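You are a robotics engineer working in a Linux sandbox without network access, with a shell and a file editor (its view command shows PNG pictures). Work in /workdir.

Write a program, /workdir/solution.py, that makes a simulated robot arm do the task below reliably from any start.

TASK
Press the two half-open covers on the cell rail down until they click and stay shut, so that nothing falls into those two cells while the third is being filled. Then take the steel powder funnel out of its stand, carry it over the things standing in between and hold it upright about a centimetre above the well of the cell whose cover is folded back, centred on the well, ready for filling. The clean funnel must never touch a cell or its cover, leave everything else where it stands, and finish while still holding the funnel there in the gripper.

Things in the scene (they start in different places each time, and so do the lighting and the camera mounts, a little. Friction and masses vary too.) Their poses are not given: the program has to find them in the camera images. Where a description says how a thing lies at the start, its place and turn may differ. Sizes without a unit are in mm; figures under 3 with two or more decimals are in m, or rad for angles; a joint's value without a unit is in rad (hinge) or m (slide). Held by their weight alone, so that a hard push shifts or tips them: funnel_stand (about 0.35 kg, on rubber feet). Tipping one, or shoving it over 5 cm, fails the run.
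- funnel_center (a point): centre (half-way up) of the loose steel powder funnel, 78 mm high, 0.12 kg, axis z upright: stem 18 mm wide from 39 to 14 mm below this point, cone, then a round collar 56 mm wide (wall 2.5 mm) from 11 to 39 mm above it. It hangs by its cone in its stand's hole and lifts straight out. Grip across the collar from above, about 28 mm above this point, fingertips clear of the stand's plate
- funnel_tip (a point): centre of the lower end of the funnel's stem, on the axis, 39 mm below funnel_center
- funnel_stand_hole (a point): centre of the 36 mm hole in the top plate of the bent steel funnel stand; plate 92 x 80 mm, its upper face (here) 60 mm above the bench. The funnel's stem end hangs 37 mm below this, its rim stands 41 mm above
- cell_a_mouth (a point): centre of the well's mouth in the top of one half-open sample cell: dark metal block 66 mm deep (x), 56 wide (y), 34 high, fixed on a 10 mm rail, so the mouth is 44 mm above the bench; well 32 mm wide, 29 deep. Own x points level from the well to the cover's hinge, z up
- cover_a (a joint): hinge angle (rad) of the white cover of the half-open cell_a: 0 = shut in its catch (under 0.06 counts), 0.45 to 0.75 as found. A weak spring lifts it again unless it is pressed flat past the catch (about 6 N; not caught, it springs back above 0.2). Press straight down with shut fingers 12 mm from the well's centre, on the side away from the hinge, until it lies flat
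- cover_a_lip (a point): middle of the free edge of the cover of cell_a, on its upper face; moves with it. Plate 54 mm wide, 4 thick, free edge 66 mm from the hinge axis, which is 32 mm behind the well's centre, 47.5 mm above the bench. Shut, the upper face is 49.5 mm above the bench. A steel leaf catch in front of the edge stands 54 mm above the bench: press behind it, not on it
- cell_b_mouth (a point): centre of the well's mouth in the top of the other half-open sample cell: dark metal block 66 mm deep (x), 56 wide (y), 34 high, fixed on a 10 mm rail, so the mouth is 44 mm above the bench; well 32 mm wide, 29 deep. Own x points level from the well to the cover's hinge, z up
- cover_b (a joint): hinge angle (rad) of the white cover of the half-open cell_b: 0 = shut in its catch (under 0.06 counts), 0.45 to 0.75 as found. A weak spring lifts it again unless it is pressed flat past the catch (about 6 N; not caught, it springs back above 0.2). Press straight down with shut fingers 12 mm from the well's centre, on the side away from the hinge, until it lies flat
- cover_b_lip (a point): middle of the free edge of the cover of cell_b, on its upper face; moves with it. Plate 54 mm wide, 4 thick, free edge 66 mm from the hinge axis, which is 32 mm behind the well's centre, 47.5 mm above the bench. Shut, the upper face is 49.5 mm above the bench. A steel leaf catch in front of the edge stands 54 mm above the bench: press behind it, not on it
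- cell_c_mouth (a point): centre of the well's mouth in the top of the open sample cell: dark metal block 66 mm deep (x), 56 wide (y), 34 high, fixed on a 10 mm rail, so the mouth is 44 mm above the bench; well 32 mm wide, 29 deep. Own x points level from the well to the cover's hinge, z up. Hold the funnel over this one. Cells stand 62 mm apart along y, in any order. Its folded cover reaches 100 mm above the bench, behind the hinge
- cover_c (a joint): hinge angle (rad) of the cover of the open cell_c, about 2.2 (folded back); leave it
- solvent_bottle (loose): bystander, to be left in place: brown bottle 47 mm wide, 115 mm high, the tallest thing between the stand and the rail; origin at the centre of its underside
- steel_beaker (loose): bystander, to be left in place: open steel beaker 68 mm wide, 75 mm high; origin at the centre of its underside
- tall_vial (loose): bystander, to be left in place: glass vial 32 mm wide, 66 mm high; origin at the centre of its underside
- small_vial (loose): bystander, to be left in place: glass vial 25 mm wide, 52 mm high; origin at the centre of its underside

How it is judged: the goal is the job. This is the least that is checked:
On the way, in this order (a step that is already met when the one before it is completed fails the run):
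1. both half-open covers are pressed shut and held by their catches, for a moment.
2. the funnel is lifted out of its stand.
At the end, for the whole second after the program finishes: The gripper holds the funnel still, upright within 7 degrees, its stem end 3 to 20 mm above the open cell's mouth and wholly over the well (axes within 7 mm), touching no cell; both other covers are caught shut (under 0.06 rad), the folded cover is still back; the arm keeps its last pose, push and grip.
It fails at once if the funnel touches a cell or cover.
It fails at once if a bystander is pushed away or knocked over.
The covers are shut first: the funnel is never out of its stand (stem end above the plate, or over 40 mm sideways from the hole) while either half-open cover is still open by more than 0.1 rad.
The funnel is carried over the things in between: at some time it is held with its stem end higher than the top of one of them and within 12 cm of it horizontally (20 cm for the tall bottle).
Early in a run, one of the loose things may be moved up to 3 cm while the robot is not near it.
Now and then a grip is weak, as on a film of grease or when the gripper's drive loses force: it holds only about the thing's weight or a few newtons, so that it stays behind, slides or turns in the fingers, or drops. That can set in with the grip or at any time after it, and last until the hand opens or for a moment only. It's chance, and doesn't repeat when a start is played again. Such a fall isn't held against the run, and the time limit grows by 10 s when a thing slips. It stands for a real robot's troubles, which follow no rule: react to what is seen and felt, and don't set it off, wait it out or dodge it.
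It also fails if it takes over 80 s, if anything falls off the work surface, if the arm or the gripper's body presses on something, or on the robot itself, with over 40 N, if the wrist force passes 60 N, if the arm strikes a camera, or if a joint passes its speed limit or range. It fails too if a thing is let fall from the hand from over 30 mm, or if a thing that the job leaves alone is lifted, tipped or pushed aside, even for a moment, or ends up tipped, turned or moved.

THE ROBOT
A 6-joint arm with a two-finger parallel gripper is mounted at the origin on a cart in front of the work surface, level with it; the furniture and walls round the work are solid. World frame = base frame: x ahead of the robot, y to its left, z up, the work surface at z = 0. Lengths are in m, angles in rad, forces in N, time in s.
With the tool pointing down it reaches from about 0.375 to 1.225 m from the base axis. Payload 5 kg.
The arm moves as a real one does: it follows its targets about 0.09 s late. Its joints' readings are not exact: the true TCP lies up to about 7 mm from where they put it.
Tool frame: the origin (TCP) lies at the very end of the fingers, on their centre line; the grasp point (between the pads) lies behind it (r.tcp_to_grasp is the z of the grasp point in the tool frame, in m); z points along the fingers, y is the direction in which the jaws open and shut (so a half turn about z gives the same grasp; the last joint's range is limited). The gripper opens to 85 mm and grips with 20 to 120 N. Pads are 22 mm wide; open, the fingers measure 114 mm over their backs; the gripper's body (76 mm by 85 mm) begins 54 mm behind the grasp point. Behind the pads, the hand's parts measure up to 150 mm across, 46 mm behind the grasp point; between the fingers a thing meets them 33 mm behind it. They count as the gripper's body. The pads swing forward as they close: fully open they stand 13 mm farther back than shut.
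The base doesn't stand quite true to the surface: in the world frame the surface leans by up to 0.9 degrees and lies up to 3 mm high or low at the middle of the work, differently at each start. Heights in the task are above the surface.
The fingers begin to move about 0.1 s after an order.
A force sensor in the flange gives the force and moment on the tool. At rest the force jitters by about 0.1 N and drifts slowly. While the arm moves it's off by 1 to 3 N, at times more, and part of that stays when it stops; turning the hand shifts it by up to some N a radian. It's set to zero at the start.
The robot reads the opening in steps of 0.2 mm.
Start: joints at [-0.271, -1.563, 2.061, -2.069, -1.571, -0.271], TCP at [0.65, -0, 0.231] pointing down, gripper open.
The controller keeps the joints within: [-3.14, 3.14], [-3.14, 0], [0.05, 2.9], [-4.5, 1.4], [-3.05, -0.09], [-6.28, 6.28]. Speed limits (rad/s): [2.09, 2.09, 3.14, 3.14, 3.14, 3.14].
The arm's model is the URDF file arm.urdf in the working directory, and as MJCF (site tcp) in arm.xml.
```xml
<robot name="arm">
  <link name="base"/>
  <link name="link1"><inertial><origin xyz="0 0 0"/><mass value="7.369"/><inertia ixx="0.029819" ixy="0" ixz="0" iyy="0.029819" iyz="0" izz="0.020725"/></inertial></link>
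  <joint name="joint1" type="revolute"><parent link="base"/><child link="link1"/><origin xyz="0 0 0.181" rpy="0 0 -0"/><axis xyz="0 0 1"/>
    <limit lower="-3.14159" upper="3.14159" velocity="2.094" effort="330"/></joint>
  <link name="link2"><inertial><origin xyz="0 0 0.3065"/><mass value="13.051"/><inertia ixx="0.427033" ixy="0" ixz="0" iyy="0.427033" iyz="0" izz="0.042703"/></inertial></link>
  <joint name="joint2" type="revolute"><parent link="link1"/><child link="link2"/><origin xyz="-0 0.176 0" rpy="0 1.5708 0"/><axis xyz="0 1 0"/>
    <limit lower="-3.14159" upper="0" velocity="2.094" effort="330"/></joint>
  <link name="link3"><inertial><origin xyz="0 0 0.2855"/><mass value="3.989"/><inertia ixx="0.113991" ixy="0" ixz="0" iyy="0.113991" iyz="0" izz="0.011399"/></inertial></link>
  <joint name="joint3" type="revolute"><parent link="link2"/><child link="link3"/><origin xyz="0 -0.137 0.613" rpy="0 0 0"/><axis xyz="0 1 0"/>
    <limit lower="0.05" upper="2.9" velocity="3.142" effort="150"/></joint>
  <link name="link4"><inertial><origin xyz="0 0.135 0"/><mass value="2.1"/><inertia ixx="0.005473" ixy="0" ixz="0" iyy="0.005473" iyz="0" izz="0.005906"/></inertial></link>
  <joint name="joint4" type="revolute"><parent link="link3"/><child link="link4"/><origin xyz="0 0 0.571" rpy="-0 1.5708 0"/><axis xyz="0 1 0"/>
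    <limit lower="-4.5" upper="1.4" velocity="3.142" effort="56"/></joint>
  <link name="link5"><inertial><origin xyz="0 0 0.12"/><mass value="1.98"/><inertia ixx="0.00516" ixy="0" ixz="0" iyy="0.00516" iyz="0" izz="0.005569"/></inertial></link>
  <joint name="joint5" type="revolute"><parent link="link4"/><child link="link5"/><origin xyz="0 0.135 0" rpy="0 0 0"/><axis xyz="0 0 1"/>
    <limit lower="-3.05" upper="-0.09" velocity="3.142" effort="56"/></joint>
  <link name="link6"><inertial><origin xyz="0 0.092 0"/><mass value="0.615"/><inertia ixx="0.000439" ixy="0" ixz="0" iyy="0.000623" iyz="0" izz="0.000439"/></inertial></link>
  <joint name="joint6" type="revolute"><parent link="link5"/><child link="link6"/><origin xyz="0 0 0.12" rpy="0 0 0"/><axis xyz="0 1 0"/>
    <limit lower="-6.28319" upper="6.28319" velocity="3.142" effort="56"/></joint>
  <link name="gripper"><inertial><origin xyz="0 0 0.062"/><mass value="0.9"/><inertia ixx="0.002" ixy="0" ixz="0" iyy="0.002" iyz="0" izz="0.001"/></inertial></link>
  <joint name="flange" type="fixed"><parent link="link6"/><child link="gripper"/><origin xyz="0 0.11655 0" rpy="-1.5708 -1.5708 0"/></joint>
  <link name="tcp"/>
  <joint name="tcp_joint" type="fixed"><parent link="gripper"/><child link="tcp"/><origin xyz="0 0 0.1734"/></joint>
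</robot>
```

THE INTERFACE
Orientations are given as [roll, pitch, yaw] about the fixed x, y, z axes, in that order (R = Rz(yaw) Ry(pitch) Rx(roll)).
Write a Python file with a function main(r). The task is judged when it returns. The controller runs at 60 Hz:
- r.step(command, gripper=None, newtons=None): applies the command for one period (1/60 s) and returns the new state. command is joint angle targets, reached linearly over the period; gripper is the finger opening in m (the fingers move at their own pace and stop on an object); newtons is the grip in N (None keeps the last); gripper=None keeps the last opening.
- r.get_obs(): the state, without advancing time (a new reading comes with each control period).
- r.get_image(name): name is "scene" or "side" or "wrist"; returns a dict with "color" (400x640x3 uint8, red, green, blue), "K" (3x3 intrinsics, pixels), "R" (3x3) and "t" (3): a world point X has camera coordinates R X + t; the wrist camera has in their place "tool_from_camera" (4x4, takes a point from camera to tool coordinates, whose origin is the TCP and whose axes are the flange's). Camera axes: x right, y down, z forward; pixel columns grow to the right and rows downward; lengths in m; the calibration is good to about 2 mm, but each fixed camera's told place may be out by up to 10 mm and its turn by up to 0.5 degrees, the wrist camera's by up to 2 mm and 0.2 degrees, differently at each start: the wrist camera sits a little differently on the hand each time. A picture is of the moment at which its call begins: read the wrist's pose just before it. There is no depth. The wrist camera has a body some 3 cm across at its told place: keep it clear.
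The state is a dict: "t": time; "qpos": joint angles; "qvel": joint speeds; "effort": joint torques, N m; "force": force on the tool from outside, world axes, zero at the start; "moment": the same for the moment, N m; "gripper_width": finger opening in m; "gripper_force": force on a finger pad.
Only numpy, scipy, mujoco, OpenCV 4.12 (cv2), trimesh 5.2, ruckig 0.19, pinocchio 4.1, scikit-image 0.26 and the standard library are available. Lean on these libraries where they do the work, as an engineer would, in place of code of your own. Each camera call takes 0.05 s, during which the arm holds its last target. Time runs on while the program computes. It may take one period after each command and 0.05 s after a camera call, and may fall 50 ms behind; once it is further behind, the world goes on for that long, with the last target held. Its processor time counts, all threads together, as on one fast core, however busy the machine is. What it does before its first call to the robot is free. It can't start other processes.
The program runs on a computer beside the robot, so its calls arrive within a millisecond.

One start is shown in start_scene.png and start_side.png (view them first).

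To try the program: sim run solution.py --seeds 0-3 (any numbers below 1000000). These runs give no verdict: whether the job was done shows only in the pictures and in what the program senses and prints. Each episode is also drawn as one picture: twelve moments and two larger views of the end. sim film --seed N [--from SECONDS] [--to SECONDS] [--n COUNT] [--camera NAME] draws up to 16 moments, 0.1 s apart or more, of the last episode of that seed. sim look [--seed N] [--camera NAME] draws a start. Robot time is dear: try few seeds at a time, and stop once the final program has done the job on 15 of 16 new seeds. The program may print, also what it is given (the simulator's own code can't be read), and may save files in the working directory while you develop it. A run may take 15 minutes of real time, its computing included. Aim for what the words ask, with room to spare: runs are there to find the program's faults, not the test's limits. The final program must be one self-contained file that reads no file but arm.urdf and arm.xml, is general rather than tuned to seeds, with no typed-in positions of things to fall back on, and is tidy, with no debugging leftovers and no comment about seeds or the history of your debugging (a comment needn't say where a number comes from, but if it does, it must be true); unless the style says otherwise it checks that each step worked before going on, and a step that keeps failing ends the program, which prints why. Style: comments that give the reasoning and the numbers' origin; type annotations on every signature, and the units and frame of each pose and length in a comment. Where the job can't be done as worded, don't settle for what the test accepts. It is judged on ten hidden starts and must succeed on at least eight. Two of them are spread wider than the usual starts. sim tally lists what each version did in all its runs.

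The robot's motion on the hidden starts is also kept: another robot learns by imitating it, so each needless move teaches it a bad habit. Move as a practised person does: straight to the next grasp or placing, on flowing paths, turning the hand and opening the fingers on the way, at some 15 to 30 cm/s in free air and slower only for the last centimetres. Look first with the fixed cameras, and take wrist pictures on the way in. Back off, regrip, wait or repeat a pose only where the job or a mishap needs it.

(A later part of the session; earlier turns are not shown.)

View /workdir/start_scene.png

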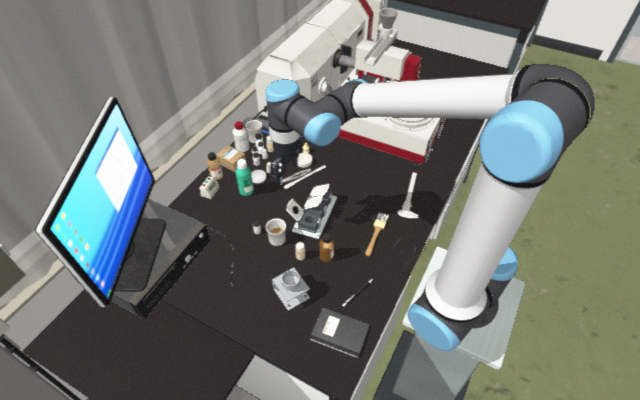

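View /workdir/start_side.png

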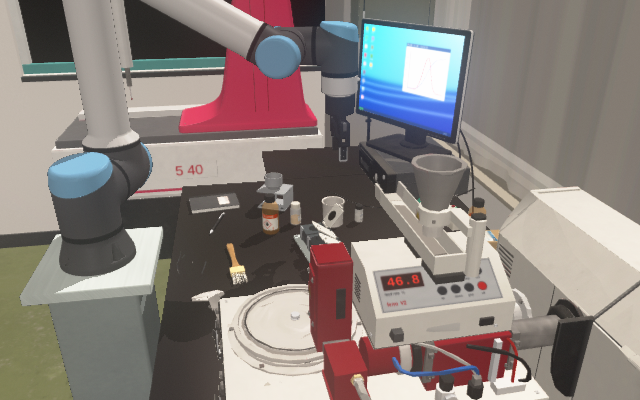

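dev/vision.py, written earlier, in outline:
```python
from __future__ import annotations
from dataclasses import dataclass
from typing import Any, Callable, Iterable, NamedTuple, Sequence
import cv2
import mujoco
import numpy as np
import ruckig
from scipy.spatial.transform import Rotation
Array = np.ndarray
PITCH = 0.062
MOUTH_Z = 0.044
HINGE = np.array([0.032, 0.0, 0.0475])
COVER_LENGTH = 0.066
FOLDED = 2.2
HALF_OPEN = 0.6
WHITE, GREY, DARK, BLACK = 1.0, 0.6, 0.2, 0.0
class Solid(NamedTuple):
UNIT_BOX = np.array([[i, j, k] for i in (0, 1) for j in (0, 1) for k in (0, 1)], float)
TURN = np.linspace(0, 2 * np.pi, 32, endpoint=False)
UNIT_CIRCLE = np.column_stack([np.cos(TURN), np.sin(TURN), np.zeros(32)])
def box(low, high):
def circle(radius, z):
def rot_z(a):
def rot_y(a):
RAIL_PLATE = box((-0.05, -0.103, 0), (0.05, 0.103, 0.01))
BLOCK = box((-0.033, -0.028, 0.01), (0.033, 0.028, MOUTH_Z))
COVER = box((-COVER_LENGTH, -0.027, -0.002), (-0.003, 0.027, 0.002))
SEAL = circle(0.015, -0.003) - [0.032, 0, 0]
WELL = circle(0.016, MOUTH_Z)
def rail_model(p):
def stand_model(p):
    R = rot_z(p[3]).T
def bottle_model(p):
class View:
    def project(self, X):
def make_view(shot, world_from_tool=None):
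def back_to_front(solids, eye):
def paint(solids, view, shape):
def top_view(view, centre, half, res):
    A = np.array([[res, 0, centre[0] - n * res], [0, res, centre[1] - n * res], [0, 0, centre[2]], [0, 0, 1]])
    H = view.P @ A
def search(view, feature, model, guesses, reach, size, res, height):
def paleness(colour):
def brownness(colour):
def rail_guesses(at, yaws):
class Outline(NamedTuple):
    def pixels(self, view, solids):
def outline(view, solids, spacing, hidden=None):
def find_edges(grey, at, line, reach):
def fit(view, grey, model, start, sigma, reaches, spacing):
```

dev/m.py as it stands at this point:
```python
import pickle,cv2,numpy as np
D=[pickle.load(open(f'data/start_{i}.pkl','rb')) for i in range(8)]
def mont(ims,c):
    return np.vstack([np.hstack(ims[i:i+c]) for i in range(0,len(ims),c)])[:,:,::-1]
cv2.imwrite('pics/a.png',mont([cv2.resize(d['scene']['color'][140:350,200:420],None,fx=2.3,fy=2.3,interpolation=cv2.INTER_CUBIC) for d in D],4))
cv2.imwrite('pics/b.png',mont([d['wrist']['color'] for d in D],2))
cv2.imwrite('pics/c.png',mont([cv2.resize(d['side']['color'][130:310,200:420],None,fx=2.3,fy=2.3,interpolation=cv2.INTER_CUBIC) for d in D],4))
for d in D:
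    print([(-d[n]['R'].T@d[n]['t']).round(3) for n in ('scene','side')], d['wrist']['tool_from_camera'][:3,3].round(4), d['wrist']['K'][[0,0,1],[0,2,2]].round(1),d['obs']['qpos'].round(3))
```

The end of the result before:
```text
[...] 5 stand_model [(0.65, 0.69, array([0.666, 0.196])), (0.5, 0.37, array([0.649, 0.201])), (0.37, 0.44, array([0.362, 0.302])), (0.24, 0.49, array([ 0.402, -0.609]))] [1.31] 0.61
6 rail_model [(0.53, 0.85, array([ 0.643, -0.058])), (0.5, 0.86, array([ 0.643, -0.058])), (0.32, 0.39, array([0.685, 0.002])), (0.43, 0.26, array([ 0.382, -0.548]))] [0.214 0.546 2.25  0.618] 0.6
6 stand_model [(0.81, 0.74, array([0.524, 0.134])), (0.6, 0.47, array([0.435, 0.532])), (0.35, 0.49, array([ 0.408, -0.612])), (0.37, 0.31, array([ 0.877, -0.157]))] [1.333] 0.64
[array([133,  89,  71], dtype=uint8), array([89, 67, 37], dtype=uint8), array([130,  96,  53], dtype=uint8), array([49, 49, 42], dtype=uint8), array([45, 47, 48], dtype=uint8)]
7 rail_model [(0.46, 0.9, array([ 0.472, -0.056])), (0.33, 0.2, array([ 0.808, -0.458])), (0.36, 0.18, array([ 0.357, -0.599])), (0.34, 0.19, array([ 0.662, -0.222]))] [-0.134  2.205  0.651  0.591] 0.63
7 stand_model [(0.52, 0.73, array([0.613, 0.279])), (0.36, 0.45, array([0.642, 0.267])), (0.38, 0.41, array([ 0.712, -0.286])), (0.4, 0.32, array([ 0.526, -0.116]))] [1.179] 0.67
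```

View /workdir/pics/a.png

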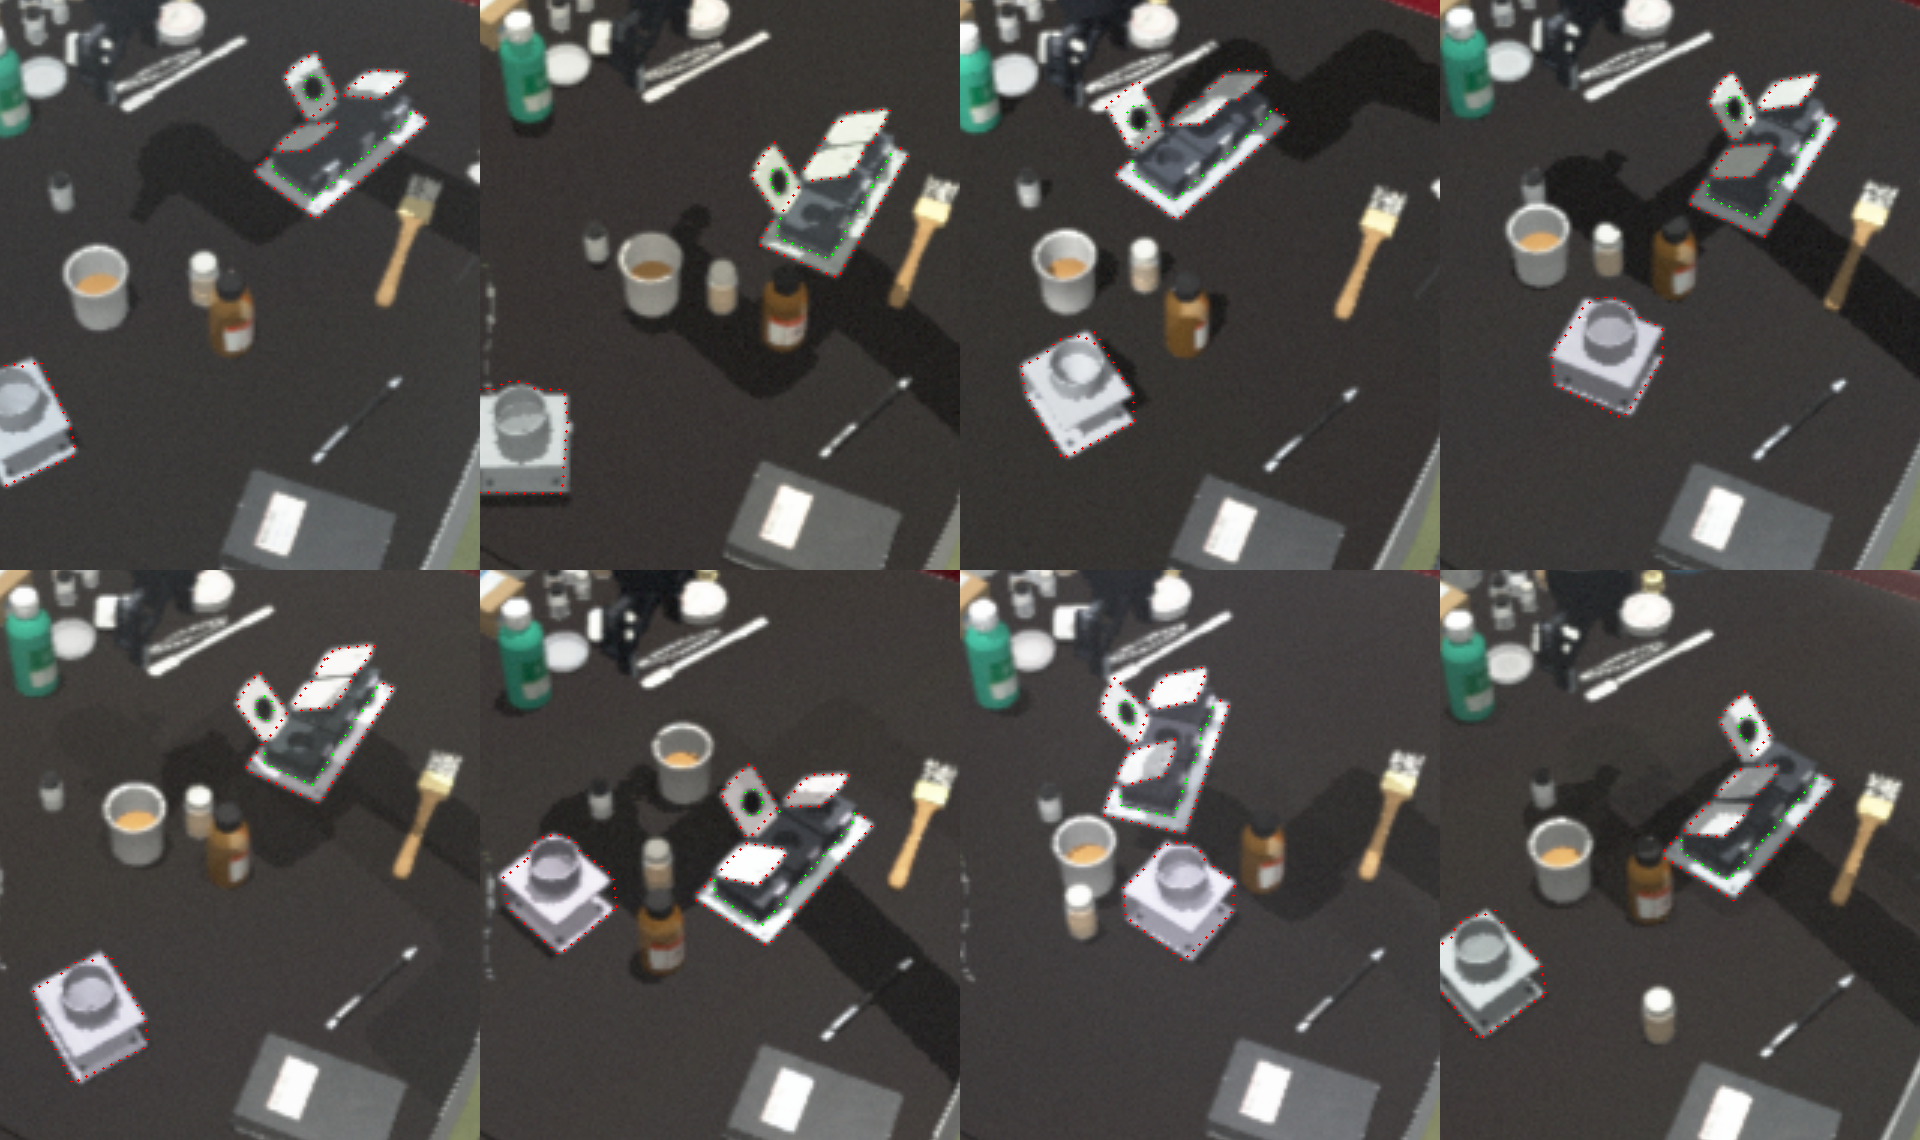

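```bash
cd /workdir; cat > dev/motion.py <<'E'
from vision import *
PERIOD=1/60
DOWN=np.diag([1.,-1,-1])
class Axes:
    def __init__(self, position, acceleration, jerk):
        n=len(position)
        self.otg=ruckig.Ruckig(n,PERIOD); self.now=ruckig.InputParameter(n); self.next=ruckig.OutputParameter(n)
        self.now.current_position=self.now.target_position=list(position)
        self.now.max_velocity=[0.1]*n; self.now.max_acceleration=acceleration; self.now.max_jerk=jerk
        self.now.synchronization=ruckig.Synchronization.Phase
    def aim(self,goal,speed):
        self.now.target_position=list(goal); self.now.max_velocity=list(speed)
    def advance(self):
        self.otg.update(self.now,self.next); self.next.pass_to_input(self.now); return self.position
    @property
    def position(self): return np.array(self.now.current_position)
    @property
    def left(self): return np.array(self.now.target_position)-self.position
class Arm:
    def __init__(self,r):
        self.r=r; self.model=mujoco.MjModel.from_xml_path('arm.xml'); self.data=mujoco.MjData(self.model)
        self.obs=r.get_obs(); self.q=np.array(self.obs['qpos']); T=self.fk(self.q)
        self.across=Axes([*T[:2,3],np.arctan2(T[1,0],T[0,0])],[.8,.8,4],[5,5,25]); self.up=Axes([T[2,3]],[.8],[8])
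        self.opening=None; self.newtons=None
    def fk(self,q):
        self.data.qpos[:]=q; mujoco.mj_kinematics(self.model,self.data)
        T=np.eye(4); T[:3,:3]=self.data.site_xmat[0].reshape(3,3); T[:3,3]=self.data.site_xpos[0]; return T
    def step(self):
        x,y,yaw=self.across.advance(); z,=self.up.advance(); R=rot_z(yaw)@DOWN; J=np.zeros((6,6))
        for _ in range(2):
            T=self.fk(self.q); mujoco.mj_comPos(self.model,self.data); mujoco.mj_jacSite(self.model,self.data,J[:3],J[3:],0)
            e=np.concatenate([[x,y,z]-T[:3,3],cv2.Rodrigues(R@T[:3,:3].T)[0].ravel()])
            self.q=self.q+np.linalg.solve(J.T@J+1e-6*np.eye(6),J.T@e)
        self.obs=self.r.step(self.q,self.opening,self.newtons)
    def until(self,f):
        while not f(): self.step()
    def wait(self,s):
        for _ in range(round(s*60)): self.step()
    def go(self,xy,yaw,v=.25): self.across.aim([*xy,yaw],[v,v,1.5])
    def z(self,z,v=.2): self.up.aim([z],[v])
    def done(self): self.until(lambda:np.abs(self.across.left).max()<1e-4 and abs(self.up.left[0])<1e-4)
    @property
    def T(self): return self.fk(self.obs['qpos'])
    def look(self,name='wrist'):
        T=self.fk(self.r.get_obs()['qpos']); return make_view(self.r.get_image(name),T if name=='wrist' else None)
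E
cat > dev/rec.py <<'E'
import pickle,time,numpy as np
class Rec:
    def __init__(s,r): s.r=r;s.log=[];s.shots=[];s.tcp_to_grasp=r.tcp_to_grasp
    def get_obs(s): return s.r.get_obs()
    def step(s,q,gripper=None,newtons=None):
        o=s.r.step(q,gripper,newtons);s.log.append((np.array(q),gripper,o));return o
    def get_image(s,n):
        o=s.r.get_obs();im=s.r.get_image(n);s.shots.append((n,o,im));return im
    def save(s):
        k=time.time_ns()//1000000%10**9;pickle.dump((s.log,s.shots),open(f'/workdir/data/run_{k}.pkl','wb'));print('saved',k)
E
cat > dev/explore.py <<'E'
import sys;sys.path.insert(0,'/workdir/dev')
from motion import *
from rec import Rec
np.set_printoptions(precision=4,suppress=True)
def main(r):
    r=Rec(r)
    try: go(r)
    finally: r.save()
def go(r):
    a=Arm(r);v=a.look('scene');f=paleness(v.colour);grey=v.colour.mean(2).astype(np.float32)
    tiles=[(x,y,0) for x in (.55,) for y in (-.15,.15,.3)];out=[]
    for model,g,size,h,sg in [(rail_model,lambda a:rail_guesses(a,np.arange(-3,4)*np.pi/12),.16,.04,[.02,.02,0,.3,.1,.1,.1]),(stand_model,lambda a:[np.array([*a,y]) for y in np.arange(6)*np.pi/12],.12,.05,[.02,.02,0,.3])]:
        res=[search(v,f,model,g(t),.15,size,.005,h) for t in tiles]
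        out.append(max([(s,)+fit(v,grey,model,p,sg,(4,3,2),1.5) for s,p in res],key=lambda r:r[0]*r[1])[2])
    rail,stand=out;print(out,r.get_obs()['t'])
    slots=[i for i in range(3) if rail[4+i]<1.5]
    pt=lambda s,x:(rail[:3]+rot_z(rail[3])@[x,(s-1)*PITCH,0])[:2]
    a.opening=0.;a.newtons=40;a.go(pt(slots[0],-.012),rail[3]);a.z(.16);a.done();a.wait(.15)
    v=a.look();grey=v.colour.mean(2).astype(np.float32)
    s,rail=search(v,np.log(grey+20),rail_model,[rail],.03,.14,.0015,.04)
    e,rail=fit(v,grey,rail_model,rail,[.02,.02,.02,.1,.1,.1,.1],(12,8,5,3),4);print(s,e,rail)
    if e<.5: return
    for s in slots:
        a.go(pt(s,-.012),rail[3]);a.done();a.look();a.z(rail[2]+.1);a.done();f0=a.obs['force'][2]
        a.z(rail[2]+.06,.05);a.until(lambda:abs(a.up.left[0])<.002 or a.obs['force'][2]-f0>20)
        a.z(rail[2]+.043,.01);a.until(lambda:abs(a.up.left[0])<.0001 or a.obs['force'][2]-f0>16)
        print(a.T[:3,3],a.obs['force'],a.obs['t']);a.z(rail[2]+.13);a.done();a.look()
    a.z(.19);a.done();a.look('scene');a.opening=.085;a.go(stand[:2],0);a.done();a.wait(.15);a.look();a.look('side');a.z(.15);a.done();a.wait(.15);a.look()
E
sim run dev/explore.py --seeds 1-2
```

```text
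seed 1: ran (13.58 s)
  peaks (forces smoothed over 0.04 s; joint_speed as a share of its limit): {'wrist_N': 16.57, 'joint_speed': 0.3}
  printed:
    [array([ 0.476 , -0.1018,  0.    ,  0.0295,  0.5987,  0.6473,  2.2019]), array([0.607 , 0.3627, 0.    , 0.5153])] 0.05
    0.9019973278045654 0.5570866141732284 [ 0.4693 -0.1046  0.0012  0.0337  0.5561  0.6337  2.2197]
    [ 0.4594 -0.1671  0.0578] [-8.0127  3.7024 16.6538] 3.9833
    [ 0.4573 -0.1051  0.0577] [-7.9454  2.0186 15.8516] 7.55
    saved 213736531
seed 2: ran (13.43 s)
  peaks (forces smoothed over 0.04 s; joint_speed as a share of its limit): {'wrist_N': 16.92, 'joint_speed': 0.22}
  printed:
    [array([ 0.5938, -0.1262,  0.    , -0.2185,  0.5517,  0.6397,  2.2175]), array([0.5336, 0.2552, 0.    , 1.0284])] 0.05
    1.0485682487487793 0.6058252427184466 [ 0.599  -0.1422 -0.0019 -0.1997  0.6288  0.638   2.249 ]
    [ 0.575  -0.2007  0.0543] [-8.7004  1.6761 16.4773] 4.1667
    [ 0.5873 -0.1399  0.0552] [-8.1521  1.1991 15.3819] 7.6833
    saved 213735458
seed 1 drawn, picture: /workdir/pics/film_10_1.png
seed 2 drawn, picture: /workdir/pics/film_10_2.png
2 run
```

View /workdir/pics/film_10_1.png

```bash
cd /workdir; cat > dev/show.py <<'E'
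import sys,pickle;sys.path.insert(0,'dev')
from vision import *
np.set_printoptions(precision=4,suppress=True,linewidth=200)
m=mujoco.MjModel.from_xml_path('arm.xml');dd=mujoco.MjData(m)
def fk(q):
    dd.qpos[:]=q;mujoco.mj_kinematics(m,dd)
    T=np.eye(4);T[:3,:3]=dd.site_xmat[0].reshape(3,3);T[:3,3]=dd.site_xpos[0];return T
def load(k): return pickle.load(open(f'data/run_{k}.pkl','rb'))
def mont(ims,c,f='pics/a.png'):
    ims=ims+[ims[0]*0]*(-len(ims)%c)
    cv2.imwrite(f,np.vstack([np.hstack(ims[i:i+c]) for i in range(0,len(ims),c)])[:,:,::-1])
def trace(k,t0,t1,n):
    for q,g,o in [l for l in load(k)[0] if t0<=l[2]['t']<=t1][::n]:
        print(f"{o['t']:.2f}",(fk(q)[:3,3]*1000).round(1),((fk(o['qpos'])-fk(q))[:3,3]*1000).round(1),o['force'].round(1),round(o['gripper_width'],4),round(o['gripper_force'],1))
if __name__=='__main__':
    if len(sys.argv)>2 and sys.argv[1]=='t': trace(sys.argv[2],float(sys.argv[3]),float(sys.argv[4]),int(sys.argv[5]))
    else:
        ims=[]
        for k in sys.argv[1:]:
            for n,o,s in load(k)[1]:
                if n=='wrist':
                    im=s['color'].copy();cv2.putText(im,f"{o['t']:.2f}",(5,20),0,.7,(255,255,0),2);ims.append(im)
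        mont(ims,3)
E
python dev/show.py 213736531 213735458; python dev/show.py t 213736531 0 4.6 4
```

View /workdir/pics/a.png

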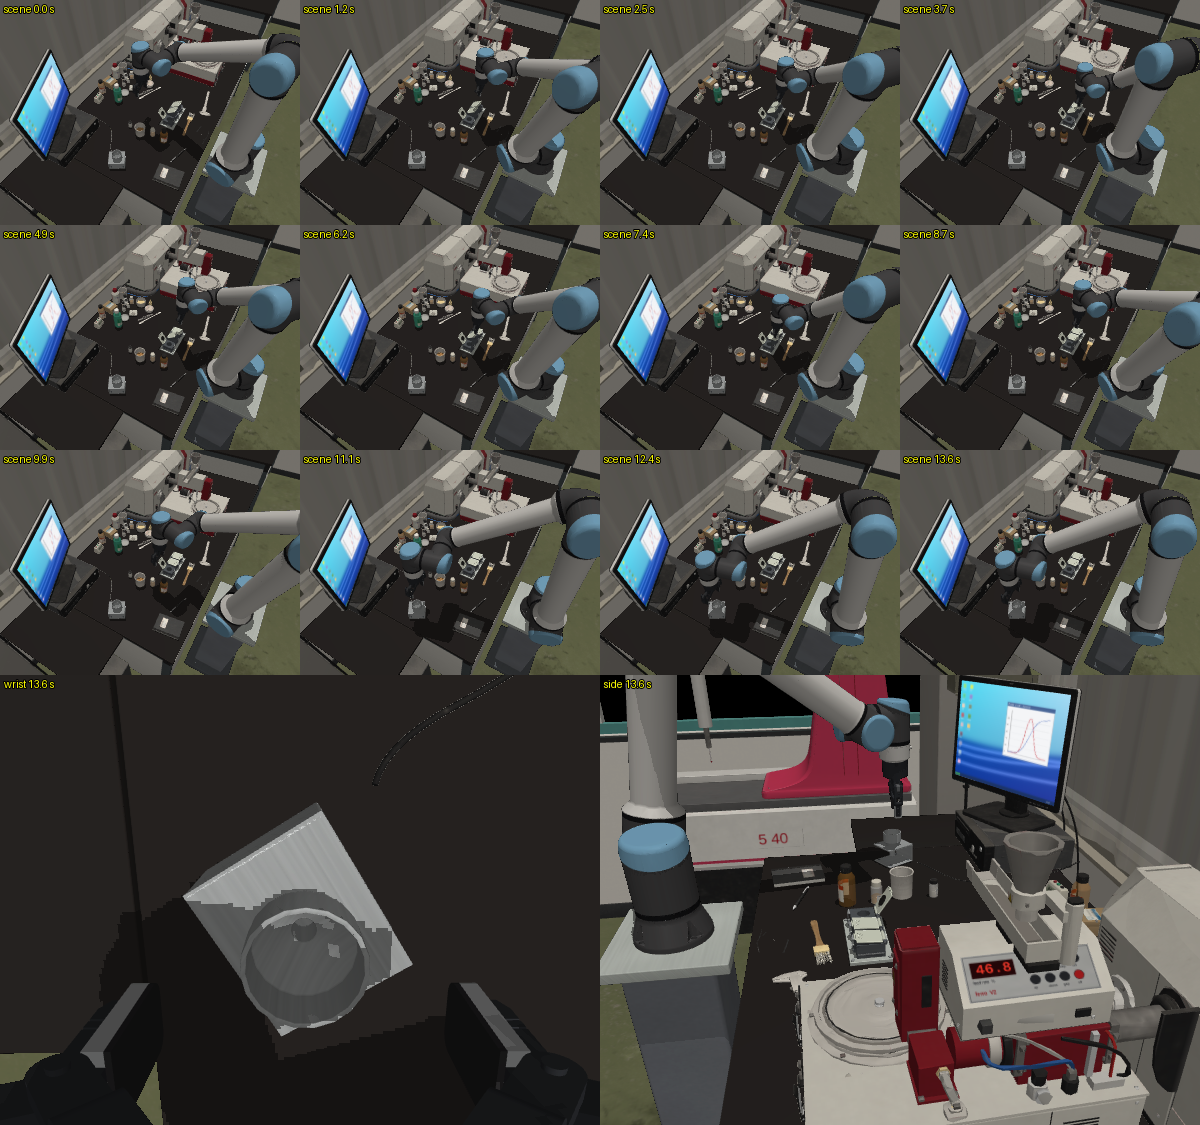

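```text
0.07 [650.   -0.  231.3] [0. 0. 0.] [ 0.   0.1 -0. ] 0.0854 0.0
0.13 [649.5  -0.4 230.6] [0.5 0.4 0.7] [-0.1  0.2 -0. ] 0.0854 0.0
0.20 [647.2  -2.5 227. ] [2.4 2.  3.7] [0.7 0.5 0.4] 0.0798 0.0
0.27 [641.7  -7.4 219.9] [6.  5.1 7.9] [1.5 2.2 0.8] 0.0709 0.0
0.33 [632.6 -15.5 209.3] [10.4  8.8 12.3] [1.3 1.  2.4] 0.0614 0.0
0.40 [620.1 -26.7 196.3] [14.8 12.7 15.5] [2.1 1.5 2.9] 0.0515 0.0
0.47 [604.8 -40.3 183.3] [18.3 15.8 16.2] [1.7 2.2 1.3] 0.0414 0.0
0.53 [588.2 -55.1 172.4] [20.1 17.6 14.1] [-1.1  2.9  0.9] 0.0309 0.0
0.60 [571.6 -69.9 164.9] [20.4 18.1 10.1] [ 1.   1.4 -1.3] 0.0202 0.0
0.67 [554.9 -84.8 161. ] [20.3 18.2  5.7] [-0.2  1.  -2.9] 0.0098 0.0
0.73 [538.2 -99.6 160. ] [20.3 18.2  1.9] [-0.5  1.6 -3.7] 0.0006 0.0
0.80 [ 521.6 -114.5  160. ] [20.3 18.2  0.2] [ 0.1 -0.3 -0.5] 0.0 0.0
0.87 [ 505.3 -129.   160. ] [20.  17.8 -0. ] [ 0.   1.  -1.2] 0.0 0.0
0.93 [ 490.9 -141.9  160. ] [18.4 16.2  0. ] [-1.4  0.4 -0.9] 0.0 0.0
1.00 [ 479.5 -152.   160. ] [15.  13.2  0. ] [-0.6 -0.9  1.6] 0.0 0.0
1.07 [ 471.8 -158.9  160. ] [10.7  9.5  0. ] [-1.6 -0.7 -0.2] 0.0 0.0
1.13 [ 467.5 -162.7  160. ] [6.4 5.7 0. ] [-1.1  0.1 -0.2] 0.0 0.0
1.20 [ 466. -164.  160.] [2.8 2.4 0. ] [-0.6  0.2 -0. ] 0.0 0.0
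1.27 [ 465.8 -164.2  160. ] [0.7 0.6 0. ] [0.1 0.4 0.7] 0.0 0.0
1.33 [ 465.8 -164.2  160. ] [0.1 0.  0. ] [0.6 0.8 0.8] 0.0 0.0
1.45 [ 465.8 -164.2  160. ] [ 0. -0.  0.] [0.7 0.9 0.5] 0.0 0.0
1.52 [ 465.  -164.5  160. ] [ 0.7  0.3 -0. ] [0.5 0.8 0.7] 0.0 0.0
1.58 [ 462.8 -165.5  160. ] [2.2 0.9 0. ] [1.  1.2 0.2] 0.0 0.0
1.65 [ 460.5 -166.4  160. ] [2.8 1.2 0. ] [0.5 1.6 0.2] 0.0 0.0
1.72 [ 459.5 -166.9  160. ] [ 1.7  0.7 -0. ] [0.2 0.2 0. ] 0.0 0.0
1.83 [ 459.4 -166.9  159.6] [0.1 0.1 0.4] [-0.2  0.3 -0.1] 0.0 0.0
1.90 [ 459.4 -166.9  156.9] [ 0.1 -0.   2.7] [0.7 0.4 0.8] 0.0 0.0
1.97 [ 459.4 -166.9  150.7] [ 0.2 -0.1  6.7] [0.3 1.7 1.8] 0.0 0.0
2.03 [ 459.4 -166.9  141. ] [ 0.3 -0.2 11.1] [0.8 1.3 1.6] 0.0 0.0
2.10 [ 459.4 -166.9  129.2] [ 0.3 -0.2 14. ] [0.5 0.8 1.1] 0.0 0.0
2.17 [ 459.4 -166.9  117.7] [ 0.2 -0.2 14.4] [ 0.9  1.4 -0.8] 0.0 0.0
2.23 [ 459.4 -166.9  108.8] [ 0.1 -0.1 11.8] [ 2.6  0.8 -0.8] 0.0 0.0
2.30 [ 459.4 -166.9  103.4] [-0.1  0.1  7.6] [ 1.2  1.3 -0.7] 0.0 0.0
2.37 [ 459.4 -166.9  101.4] [-0.2  0.1  3.4] [ 1.   0.7 -1. ] 0.0 0.0
2.43 [ 459.4 -166.9  101.2] [-0.3  0.2  0.7] [-0.3  0.7 -0.4] 0.0 0.0
2.50 [ 459.4 -166.9  100.5] [-0.2  0.1  0.6] [0.1 1.  0.1] 0.0 0.0
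2.57 [ 459.4 -166.9   97.7] [ 0.  -0.   2.7] [-0.   1.1  0.3] 0.0 0.0
2.63 [ 459.4 -166.9   94.4] [ 0.1 -0.1  3.9] [0.2 1.  0.9] 0.0 0.0
2.70 [ 459.4 -166.9   91.1] [ 0.1 -0.   4.1] [0.1 0.5 0.9] 0.0 0.0
2.77 [ 459.4 -166.9   87.7] [ 0.  -0.   4.1] [-0.2  0.7  0.6] 0.0 0.0
2.83 [ 459.4 -166.9   84.4] [ 0.  -0.   4.1] [0.3 1.  0.6] 0.0 0.1
2.90 [ 459.4 -166.9   81.1] [ 0.  -0.   4.1] [-0.5  0.9  0.4] 0.0 0.1
2.97 [ 459.4 -166.9   77.7] [ 0.  -0.   4.1] [-0.7  0.6  1.1] 0.0 0.1
3.03 [ 459.4 -166.9   74.4] [ 0.  -0.   4.1] [1.1 0.8 1.1] 0.0 0.2
3.10 [ 459.4 -166.9   71.1] [ 0.  -0.   4.1] [-0.6  0.7  0.7] 0.0 0.2
3.17 [ 459.4 -166.9   67.7] [ 0.  -0.   4.1] [-0.   0.6  0.9] 0.0 0.2
3.23 [ 459.4 -166.9   64.4] [ 0.  -0.   4.1] [0.7 0.7 0.3] 0.0 0.3
3.30 [ 459.4 -166.9   61.8] [ 0.  -0.   3.4] [-0.7  0.1  0.8] 0.0 0.3
3.37 [ 459.4 -166.9   61.5] [-0.1  0.   1.1] [-1.   0.8  0.5] 0.0 0.3
3.43 [ 459.4 -166.9   62. ] [-0.1  0.1 -0.4] [-0.6  0.6  1. ] 0.0 0.3
3.50 [ 459.4 -166.9   61.6] [-0.1  0.1  0.2] [0.2 1.3 0.5] 0.0 0.1
3.57 [ 459.4 -166.9   61. ] [ 0.  -0.   0.7] [-0.2  1.1  0.6] 0.0 0.3
3.63 [ 459.4 -166.9   60.3] [ 0.  -0.   0.8] [0.3 1.  0.6] 0.0 0.3
3.70 [ 459.4 -166.9   59.6] [ 0.  -0.   0.8] [-0.2  0.7  0.2] 0.0 0.3
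3.77 [ 459.4 -166.9   59. ] [-0.  -0.   0.8] [-0.4  1.6 -0.2] 0.0 0.3
3.83 [ 459.4 -166.9   58.3] [-0.  -0.   0.8] [-0.5  1.4 -0.1] 0.0 0.3
3.90 [ 459.4 -166.9   57.6] [ 0.  -0.   0.9] [-3.1  2.   6.6] -0.0 3.1
3.97 [ 459.4 -166.9   57. ] [ 0.  -0.1  1. ] [-6.2  2.7 13. ] -0.0 6.2
4.03 [ 459.4 -166.9   56.5] [-0.  -0.2  0.9] [-6.1  1.3  6.8] -0.0 3.2
4.10 [ 459.4 -166.9   57.7] [-0.1 -0.1 -1. ] [-4.1  2.3  4.5] -0.0 2.7
4.17 [ 459.4 -166.9   62.4] [-0.2  0.1 -4.8] [-0.2  1.2 -1.4] 0.0 0.0
4.23 [ 459.4 -166.9   70.6] [-0.2  0.2 -9.2] [ 0.7 -0.1 -2.2] 0.0 0.0
4.30 [ 459.4 -166.9   82.2] [ -0.3   0.2 -13.4] [ 0.8  0.8 -1.7] 0.0 0.0
4.37 [ 459.4 -166.9   95.4] [ -0.2   0.2 -16. ] [ 1.  -0.   0.6] 0.0 0.0
4.43 [ 459.4 -166.9  108.4] [ -0.1   0.1 -16.3] [ 0.5 -0.  -0.2] 0.0 0.0
4.50 [ 459.4 -166.9  119.2] [  0.1  -0.1 -14. ] [0.8 0.9 1.4] 0.0 0.0
4.57 [ 459.4 -166.9  126.5] [  0.2  -0.2 -10. ] [1.6 0.6 0.9] 0.0 0.0
```

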